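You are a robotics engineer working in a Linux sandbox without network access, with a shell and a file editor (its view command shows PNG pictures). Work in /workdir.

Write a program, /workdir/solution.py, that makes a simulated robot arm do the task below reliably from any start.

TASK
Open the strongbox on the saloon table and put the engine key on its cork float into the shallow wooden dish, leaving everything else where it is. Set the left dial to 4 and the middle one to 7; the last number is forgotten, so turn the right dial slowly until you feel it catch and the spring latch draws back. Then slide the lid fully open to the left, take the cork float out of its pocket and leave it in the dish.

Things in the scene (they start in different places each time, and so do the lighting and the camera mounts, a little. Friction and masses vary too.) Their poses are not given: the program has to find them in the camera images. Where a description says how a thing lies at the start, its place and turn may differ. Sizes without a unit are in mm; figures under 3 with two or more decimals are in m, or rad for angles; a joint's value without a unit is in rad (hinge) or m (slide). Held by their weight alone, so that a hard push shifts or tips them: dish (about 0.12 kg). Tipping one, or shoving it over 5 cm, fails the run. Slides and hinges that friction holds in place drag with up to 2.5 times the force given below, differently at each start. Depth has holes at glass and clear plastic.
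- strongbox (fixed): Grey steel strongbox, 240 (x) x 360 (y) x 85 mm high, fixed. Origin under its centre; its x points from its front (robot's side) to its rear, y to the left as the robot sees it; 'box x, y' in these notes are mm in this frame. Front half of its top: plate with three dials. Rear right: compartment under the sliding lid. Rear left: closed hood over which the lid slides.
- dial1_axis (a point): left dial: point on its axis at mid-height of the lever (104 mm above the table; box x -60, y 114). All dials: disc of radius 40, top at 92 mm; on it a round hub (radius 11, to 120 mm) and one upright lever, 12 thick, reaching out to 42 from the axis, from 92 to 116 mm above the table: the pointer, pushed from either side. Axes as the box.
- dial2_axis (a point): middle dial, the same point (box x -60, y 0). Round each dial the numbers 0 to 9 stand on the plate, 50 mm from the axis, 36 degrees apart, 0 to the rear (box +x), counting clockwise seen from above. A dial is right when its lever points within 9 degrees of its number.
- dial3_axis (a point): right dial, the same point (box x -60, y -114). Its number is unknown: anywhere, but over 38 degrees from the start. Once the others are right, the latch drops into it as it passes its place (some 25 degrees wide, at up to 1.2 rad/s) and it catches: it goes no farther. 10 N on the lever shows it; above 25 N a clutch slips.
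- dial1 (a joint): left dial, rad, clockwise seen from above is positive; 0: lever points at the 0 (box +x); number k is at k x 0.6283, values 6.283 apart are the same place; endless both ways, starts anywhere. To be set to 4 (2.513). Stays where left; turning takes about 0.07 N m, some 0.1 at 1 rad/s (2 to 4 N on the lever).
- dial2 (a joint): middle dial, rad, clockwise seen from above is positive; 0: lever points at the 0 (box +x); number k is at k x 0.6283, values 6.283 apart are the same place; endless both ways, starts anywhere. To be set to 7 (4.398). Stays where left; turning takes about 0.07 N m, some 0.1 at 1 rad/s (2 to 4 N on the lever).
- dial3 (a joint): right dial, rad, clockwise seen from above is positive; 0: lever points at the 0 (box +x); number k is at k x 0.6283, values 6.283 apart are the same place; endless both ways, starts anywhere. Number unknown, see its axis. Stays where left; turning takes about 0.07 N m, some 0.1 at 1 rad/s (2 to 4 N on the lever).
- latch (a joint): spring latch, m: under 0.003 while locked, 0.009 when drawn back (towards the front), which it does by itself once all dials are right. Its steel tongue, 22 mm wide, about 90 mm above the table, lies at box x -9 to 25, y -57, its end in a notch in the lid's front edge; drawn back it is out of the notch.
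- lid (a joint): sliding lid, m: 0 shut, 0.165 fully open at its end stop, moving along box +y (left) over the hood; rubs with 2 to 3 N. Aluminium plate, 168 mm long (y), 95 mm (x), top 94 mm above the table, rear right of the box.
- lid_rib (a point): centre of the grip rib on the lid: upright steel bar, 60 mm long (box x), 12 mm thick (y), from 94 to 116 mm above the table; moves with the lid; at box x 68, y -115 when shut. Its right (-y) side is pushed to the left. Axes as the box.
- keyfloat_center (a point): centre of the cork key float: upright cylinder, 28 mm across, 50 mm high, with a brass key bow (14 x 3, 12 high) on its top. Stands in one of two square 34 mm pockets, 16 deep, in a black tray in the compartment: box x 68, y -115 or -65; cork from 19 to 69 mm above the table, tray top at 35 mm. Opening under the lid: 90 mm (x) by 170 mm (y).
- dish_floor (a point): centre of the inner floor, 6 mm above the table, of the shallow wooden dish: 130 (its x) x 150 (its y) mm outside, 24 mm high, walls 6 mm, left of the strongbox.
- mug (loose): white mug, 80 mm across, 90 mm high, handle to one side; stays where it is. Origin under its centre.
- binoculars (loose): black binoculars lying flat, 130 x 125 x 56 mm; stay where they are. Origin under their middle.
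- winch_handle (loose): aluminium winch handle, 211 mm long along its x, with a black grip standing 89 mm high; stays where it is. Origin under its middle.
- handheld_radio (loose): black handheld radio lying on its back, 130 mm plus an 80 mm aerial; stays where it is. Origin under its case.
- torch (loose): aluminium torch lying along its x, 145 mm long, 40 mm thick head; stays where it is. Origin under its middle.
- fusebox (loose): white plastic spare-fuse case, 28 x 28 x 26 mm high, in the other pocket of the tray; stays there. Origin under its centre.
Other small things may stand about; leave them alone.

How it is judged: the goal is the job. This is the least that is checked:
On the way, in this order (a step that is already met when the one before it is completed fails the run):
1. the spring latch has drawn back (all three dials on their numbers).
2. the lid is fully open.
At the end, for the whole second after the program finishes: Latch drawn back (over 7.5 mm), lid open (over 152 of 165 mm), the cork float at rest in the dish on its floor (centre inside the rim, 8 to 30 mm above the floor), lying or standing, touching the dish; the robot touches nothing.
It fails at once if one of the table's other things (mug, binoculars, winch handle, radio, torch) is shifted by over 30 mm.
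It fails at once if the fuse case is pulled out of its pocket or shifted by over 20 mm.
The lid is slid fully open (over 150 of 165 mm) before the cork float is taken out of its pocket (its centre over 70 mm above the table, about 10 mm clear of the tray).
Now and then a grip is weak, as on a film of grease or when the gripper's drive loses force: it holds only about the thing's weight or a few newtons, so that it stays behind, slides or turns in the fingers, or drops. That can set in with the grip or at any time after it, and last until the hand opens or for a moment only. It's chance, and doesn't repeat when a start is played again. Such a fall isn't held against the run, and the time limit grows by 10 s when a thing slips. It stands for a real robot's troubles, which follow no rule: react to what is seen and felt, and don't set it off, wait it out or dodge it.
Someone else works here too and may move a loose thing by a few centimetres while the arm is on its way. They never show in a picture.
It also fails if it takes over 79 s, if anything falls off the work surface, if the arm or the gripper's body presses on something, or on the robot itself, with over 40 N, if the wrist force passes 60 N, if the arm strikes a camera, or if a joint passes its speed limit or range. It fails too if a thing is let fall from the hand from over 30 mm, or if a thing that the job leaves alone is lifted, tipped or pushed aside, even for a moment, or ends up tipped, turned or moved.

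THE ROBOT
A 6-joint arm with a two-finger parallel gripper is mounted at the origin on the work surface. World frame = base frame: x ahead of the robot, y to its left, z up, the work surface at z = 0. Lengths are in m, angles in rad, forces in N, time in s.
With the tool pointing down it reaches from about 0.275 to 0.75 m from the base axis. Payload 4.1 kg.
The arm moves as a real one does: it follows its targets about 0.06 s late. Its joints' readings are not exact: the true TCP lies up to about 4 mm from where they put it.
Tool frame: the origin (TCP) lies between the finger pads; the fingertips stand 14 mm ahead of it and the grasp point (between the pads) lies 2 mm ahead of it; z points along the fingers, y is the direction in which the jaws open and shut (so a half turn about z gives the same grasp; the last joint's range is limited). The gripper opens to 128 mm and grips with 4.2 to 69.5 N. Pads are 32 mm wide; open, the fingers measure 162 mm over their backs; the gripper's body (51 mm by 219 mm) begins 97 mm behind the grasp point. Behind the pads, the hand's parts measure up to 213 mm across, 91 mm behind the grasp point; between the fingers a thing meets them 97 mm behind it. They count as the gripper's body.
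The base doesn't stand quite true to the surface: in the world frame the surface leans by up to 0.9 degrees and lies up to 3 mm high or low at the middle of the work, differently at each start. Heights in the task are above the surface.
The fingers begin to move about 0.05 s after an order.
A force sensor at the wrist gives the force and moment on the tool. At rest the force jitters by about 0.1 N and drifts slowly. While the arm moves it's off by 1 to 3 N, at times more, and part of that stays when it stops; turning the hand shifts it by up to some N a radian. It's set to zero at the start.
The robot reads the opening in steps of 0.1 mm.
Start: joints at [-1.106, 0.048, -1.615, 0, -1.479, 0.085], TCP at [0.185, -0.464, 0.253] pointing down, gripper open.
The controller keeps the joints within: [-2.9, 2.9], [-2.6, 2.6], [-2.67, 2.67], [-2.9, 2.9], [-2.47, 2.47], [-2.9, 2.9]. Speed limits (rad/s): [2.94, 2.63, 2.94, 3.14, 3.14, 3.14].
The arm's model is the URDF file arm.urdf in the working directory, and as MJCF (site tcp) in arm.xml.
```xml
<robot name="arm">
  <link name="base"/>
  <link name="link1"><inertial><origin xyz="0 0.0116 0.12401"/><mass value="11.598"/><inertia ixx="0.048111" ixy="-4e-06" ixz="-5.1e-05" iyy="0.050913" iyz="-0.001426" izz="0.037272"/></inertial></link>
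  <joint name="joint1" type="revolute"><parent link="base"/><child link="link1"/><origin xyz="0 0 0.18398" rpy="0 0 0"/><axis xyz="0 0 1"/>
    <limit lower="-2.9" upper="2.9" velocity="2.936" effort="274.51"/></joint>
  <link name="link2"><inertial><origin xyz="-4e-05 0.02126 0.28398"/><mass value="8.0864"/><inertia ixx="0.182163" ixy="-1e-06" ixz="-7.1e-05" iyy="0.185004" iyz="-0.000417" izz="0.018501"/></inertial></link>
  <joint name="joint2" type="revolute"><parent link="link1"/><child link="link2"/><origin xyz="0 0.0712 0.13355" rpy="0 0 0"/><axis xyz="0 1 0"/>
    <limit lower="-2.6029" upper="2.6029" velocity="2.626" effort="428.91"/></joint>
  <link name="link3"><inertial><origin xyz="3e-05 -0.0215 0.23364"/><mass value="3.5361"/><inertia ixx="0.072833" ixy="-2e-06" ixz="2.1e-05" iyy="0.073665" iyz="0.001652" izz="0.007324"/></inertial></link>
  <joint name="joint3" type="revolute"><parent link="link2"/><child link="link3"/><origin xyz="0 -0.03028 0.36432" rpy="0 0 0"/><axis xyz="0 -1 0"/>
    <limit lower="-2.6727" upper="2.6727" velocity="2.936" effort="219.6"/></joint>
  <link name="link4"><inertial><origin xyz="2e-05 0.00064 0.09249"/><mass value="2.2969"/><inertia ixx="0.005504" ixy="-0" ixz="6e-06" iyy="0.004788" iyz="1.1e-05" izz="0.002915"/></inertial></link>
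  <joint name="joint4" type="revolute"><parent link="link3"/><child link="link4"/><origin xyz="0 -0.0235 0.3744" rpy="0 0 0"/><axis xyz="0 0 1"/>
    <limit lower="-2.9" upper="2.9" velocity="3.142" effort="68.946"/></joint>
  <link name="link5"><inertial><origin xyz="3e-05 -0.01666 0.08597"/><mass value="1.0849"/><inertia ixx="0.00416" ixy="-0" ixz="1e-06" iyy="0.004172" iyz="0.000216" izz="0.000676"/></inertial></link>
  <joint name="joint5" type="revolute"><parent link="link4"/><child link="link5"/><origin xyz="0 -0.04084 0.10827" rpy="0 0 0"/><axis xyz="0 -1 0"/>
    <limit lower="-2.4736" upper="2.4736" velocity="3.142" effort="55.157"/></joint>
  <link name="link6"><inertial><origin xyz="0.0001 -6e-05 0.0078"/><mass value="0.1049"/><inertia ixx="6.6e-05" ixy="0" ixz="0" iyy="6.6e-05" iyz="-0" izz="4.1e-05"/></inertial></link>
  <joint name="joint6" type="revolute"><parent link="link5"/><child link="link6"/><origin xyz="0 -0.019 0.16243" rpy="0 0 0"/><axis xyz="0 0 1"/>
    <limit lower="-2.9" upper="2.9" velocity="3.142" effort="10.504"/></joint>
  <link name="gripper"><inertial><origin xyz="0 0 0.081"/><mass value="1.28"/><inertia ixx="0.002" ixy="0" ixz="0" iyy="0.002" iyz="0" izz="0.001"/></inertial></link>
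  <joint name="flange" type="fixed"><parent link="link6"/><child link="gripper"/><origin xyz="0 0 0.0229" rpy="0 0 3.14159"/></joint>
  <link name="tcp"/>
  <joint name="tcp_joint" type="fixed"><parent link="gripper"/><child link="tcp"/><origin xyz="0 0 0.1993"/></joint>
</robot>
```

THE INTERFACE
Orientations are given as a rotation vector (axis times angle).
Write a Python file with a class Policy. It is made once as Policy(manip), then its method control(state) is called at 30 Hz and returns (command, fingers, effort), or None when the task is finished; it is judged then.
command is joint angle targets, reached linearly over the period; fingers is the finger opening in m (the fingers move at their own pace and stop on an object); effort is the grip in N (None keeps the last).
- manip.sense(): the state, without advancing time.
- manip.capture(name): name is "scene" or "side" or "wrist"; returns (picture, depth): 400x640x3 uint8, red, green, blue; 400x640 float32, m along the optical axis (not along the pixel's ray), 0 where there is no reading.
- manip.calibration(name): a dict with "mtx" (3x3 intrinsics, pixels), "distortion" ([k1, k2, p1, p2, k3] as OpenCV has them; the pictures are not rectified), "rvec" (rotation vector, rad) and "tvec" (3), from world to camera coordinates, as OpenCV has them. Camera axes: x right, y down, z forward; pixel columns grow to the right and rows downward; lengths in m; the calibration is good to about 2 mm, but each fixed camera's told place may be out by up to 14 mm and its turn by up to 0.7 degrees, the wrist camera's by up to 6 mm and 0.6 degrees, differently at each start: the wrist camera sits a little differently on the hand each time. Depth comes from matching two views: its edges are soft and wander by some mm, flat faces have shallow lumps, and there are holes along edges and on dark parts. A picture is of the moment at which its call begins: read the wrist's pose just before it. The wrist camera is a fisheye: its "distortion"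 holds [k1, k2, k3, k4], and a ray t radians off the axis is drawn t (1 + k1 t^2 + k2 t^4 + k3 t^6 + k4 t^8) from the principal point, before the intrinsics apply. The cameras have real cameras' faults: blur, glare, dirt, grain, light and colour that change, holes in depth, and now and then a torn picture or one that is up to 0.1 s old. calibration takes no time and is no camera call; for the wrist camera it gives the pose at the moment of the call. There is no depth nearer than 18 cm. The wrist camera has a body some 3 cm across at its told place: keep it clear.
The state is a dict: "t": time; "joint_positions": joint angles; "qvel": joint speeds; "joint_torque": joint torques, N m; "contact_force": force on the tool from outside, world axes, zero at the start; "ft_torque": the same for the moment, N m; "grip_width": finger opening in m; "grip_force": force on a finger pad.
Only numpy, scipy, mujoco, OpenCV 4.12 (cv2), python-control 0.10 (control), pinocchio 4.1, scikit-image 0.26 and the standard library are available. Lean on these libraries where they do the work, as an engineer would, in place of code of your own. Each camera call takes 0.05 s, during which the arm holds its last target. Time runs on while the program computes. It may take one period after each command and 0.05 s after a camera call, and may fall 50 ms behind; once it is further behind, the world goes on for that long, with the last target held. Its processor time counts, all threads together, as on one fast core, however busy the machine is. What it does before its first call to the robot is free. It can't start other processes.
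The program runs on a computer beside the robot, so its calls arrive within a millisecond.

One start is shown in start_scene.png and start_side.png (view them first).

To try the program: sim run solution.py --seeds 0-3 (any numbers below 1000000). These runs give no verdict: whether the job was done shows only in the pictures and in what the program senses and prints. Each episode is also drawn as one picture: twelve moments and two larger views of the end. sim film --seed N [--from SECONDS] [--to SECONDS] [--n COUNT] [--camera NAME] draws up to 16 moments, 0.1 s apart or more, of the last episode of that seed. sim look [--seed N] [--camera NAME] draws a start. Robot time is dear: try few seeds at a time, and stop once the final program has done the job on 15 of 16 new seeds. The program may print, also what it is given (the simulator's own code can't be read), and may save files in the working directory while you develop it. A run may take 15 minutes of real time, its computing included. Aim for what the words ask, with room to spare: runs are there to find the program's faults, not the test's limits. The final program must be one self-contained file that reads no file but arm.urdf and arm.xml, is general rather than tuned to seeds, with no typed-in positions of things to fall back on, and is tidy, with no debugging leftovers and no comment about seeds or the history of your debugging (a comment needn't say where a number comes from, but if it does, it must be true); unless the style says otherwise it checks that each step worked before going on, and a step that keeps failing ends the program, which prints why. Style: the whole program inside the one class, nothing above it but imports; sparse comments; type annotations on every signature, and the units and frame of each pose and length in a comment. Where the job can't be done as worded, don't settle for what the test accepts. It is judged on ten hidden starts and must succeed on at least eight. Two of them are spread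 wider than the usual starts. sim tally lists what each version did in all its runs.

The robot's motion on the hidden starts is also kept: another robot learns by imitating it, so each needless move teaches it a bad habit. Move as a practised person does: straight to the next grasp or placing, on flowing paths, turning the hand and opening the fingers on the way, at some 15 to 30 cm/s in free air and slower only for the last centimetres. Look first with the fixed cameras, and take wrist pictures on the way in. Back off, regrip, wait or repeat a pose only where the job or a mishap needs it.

View /workdir/start_scene.png

View /workdir/start_side.png

```bash
cd /workdir; ls -la; cat arm.xml; sim --help; sim run --help; sim look --help; sim film --help; nproc
```

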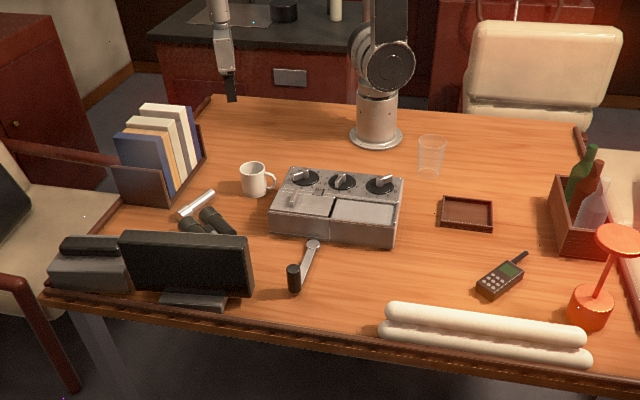

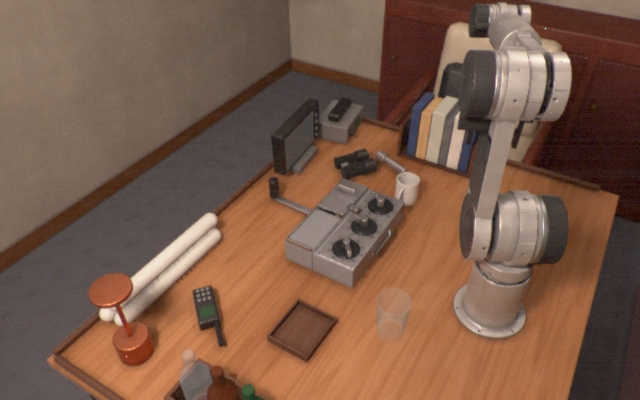

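```text
total 752
drwxr-xr-x  3 agent agent   4096 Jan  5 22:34 .
drwxr-xr-x 23 root  root    4096 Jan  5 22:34 ..
-rw-r--r--  1 agent agent   3057 Jan  1  1970 arm.urdf
-rw-r--r--  1 agent agent   2093 Jan  1  1970 arm.xml
drwxr-xr-x  2 agent agent   4096 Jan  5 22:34 pics
-rw-r--r--  1 agent agent 386810 Jan  1  1970 start_scene.png
-rw-r--r--  1 agent agent 359866 Jan  1  1970 start_side.png
<mujoco model="arm">
  <compiler angle="radian" eulerseq="XYZ"/>
  <worldbody>
    <body name="link1" pos="0 0 0.18398" euler="0 0 0">
      <joint name="joint1" axis="0 0 1" range="-2.9 2.9" armature="11.5"/>
      <inertial pos="0 0.0116 0.12401" mass="11.598" fullinertia="0.048111 0.050913 0.037272 -4e-06 -5.1e-05 -0.001426"/>
      <body name="link2" pos="0 0.0712 0.13355" euler="0 0 0">
        <joint name="joint2" axis="0 1 0" range="-2.6029 2.6029" armature="32.1"/>
        <inertial pos="-4e-05 0.02126 0.28398" mass="8.0864" fullinertia="0.182163 0.185004 0.018501 -1e-06 -7.1e-05 -0.000417"/>
        <body name="link3" pos="0 -0.03028 0.36432" euler="0 0 0">
          <joint name="joint3" axis="0 -1 0" range="-2.6727 2.6727" armature="10.8"/>
          <inertial pos="3e-05 -0.0215 0.23364" mass="3.5361" fullinertia="0.072833 0.073665 0.007324 -2e-06 2.1e-05 0.001652"/>
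          <body name="link4" pos="0 -0.0235 0.3744" euler="0 0 0">
            <joint name="joint4" axis="0 0 1" range="-2.9 2.9" armature="0.627"/>
            <inertial pos="2e-05 0.00064 0.09249" mass="2.2969" fullinertia="0.005504 0.004788 0.002915 -0 6e-06 1.1e-05"/>
            <body name="link5" pos="0 -0.04084 0.10827" euler="0 0 0">
              <joint name="joint5" axis="0 -1 0" range="-2.4736 2.4736" armature="0.413"/>
              <inertial pos="3e-05 -0.01666 0.08597" mass="1.0849" fullinertia="0.00416 0.004172 0.000676 -0 1e-06 0.000216"/>
              <body name="link6" pos="0 -0.019 0.16243" euler="0 0 0">
                <joint name="joint6" axis="0 0 1" range="-2.9 2.9" armature="0.0632"/>
                <inertial pos="0.0001 -6e-05 0.0078" mass="0.1049" fullinertia="6.6e-05 6.6e-05 4.1e-05 0 0 -0"/>
                <body name="gripper" pos="0 0 0.0229" euler="0 0 3.14159">
                  <inertial pos="0 0 0.081" mass="1.28" diaginertia="0.002 0.002 0.001"/>
                  <site name="tcp" pos="0 0 0.1993"/>
                </body>
              </body>
            </body>
          </body>
        </body>
      </body>
    </body>
  </worldbody>
</mujoco>usage: sim [-h] {run,look,film,tally} ...

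positional arguments:
  {run,look,film,tally}

options:
  -h, --help            show this help message and exit
usage: sim run [-h] [--seeds SEEDS] [--film] program

positional arguments:
  program

options:
  -h, --help     show this help message and exit
  --seeds SEEDS
  --film
usage: sim look [-h] [--seed SEED] [--camera CAMERA]

options:
  -h, --help       show this help message and exit
  --seed SEED
  --camera CAMERA
usage: sim film [-h] [--seed SEED] [--from START] [--to STOP] [--n N]
                [--camera CAMERA]

options:
  -h, --help       show this help message and exit
  --seed SEED
  --from START
  --to STOP
  --n N
  --camera CAMERA
4
```

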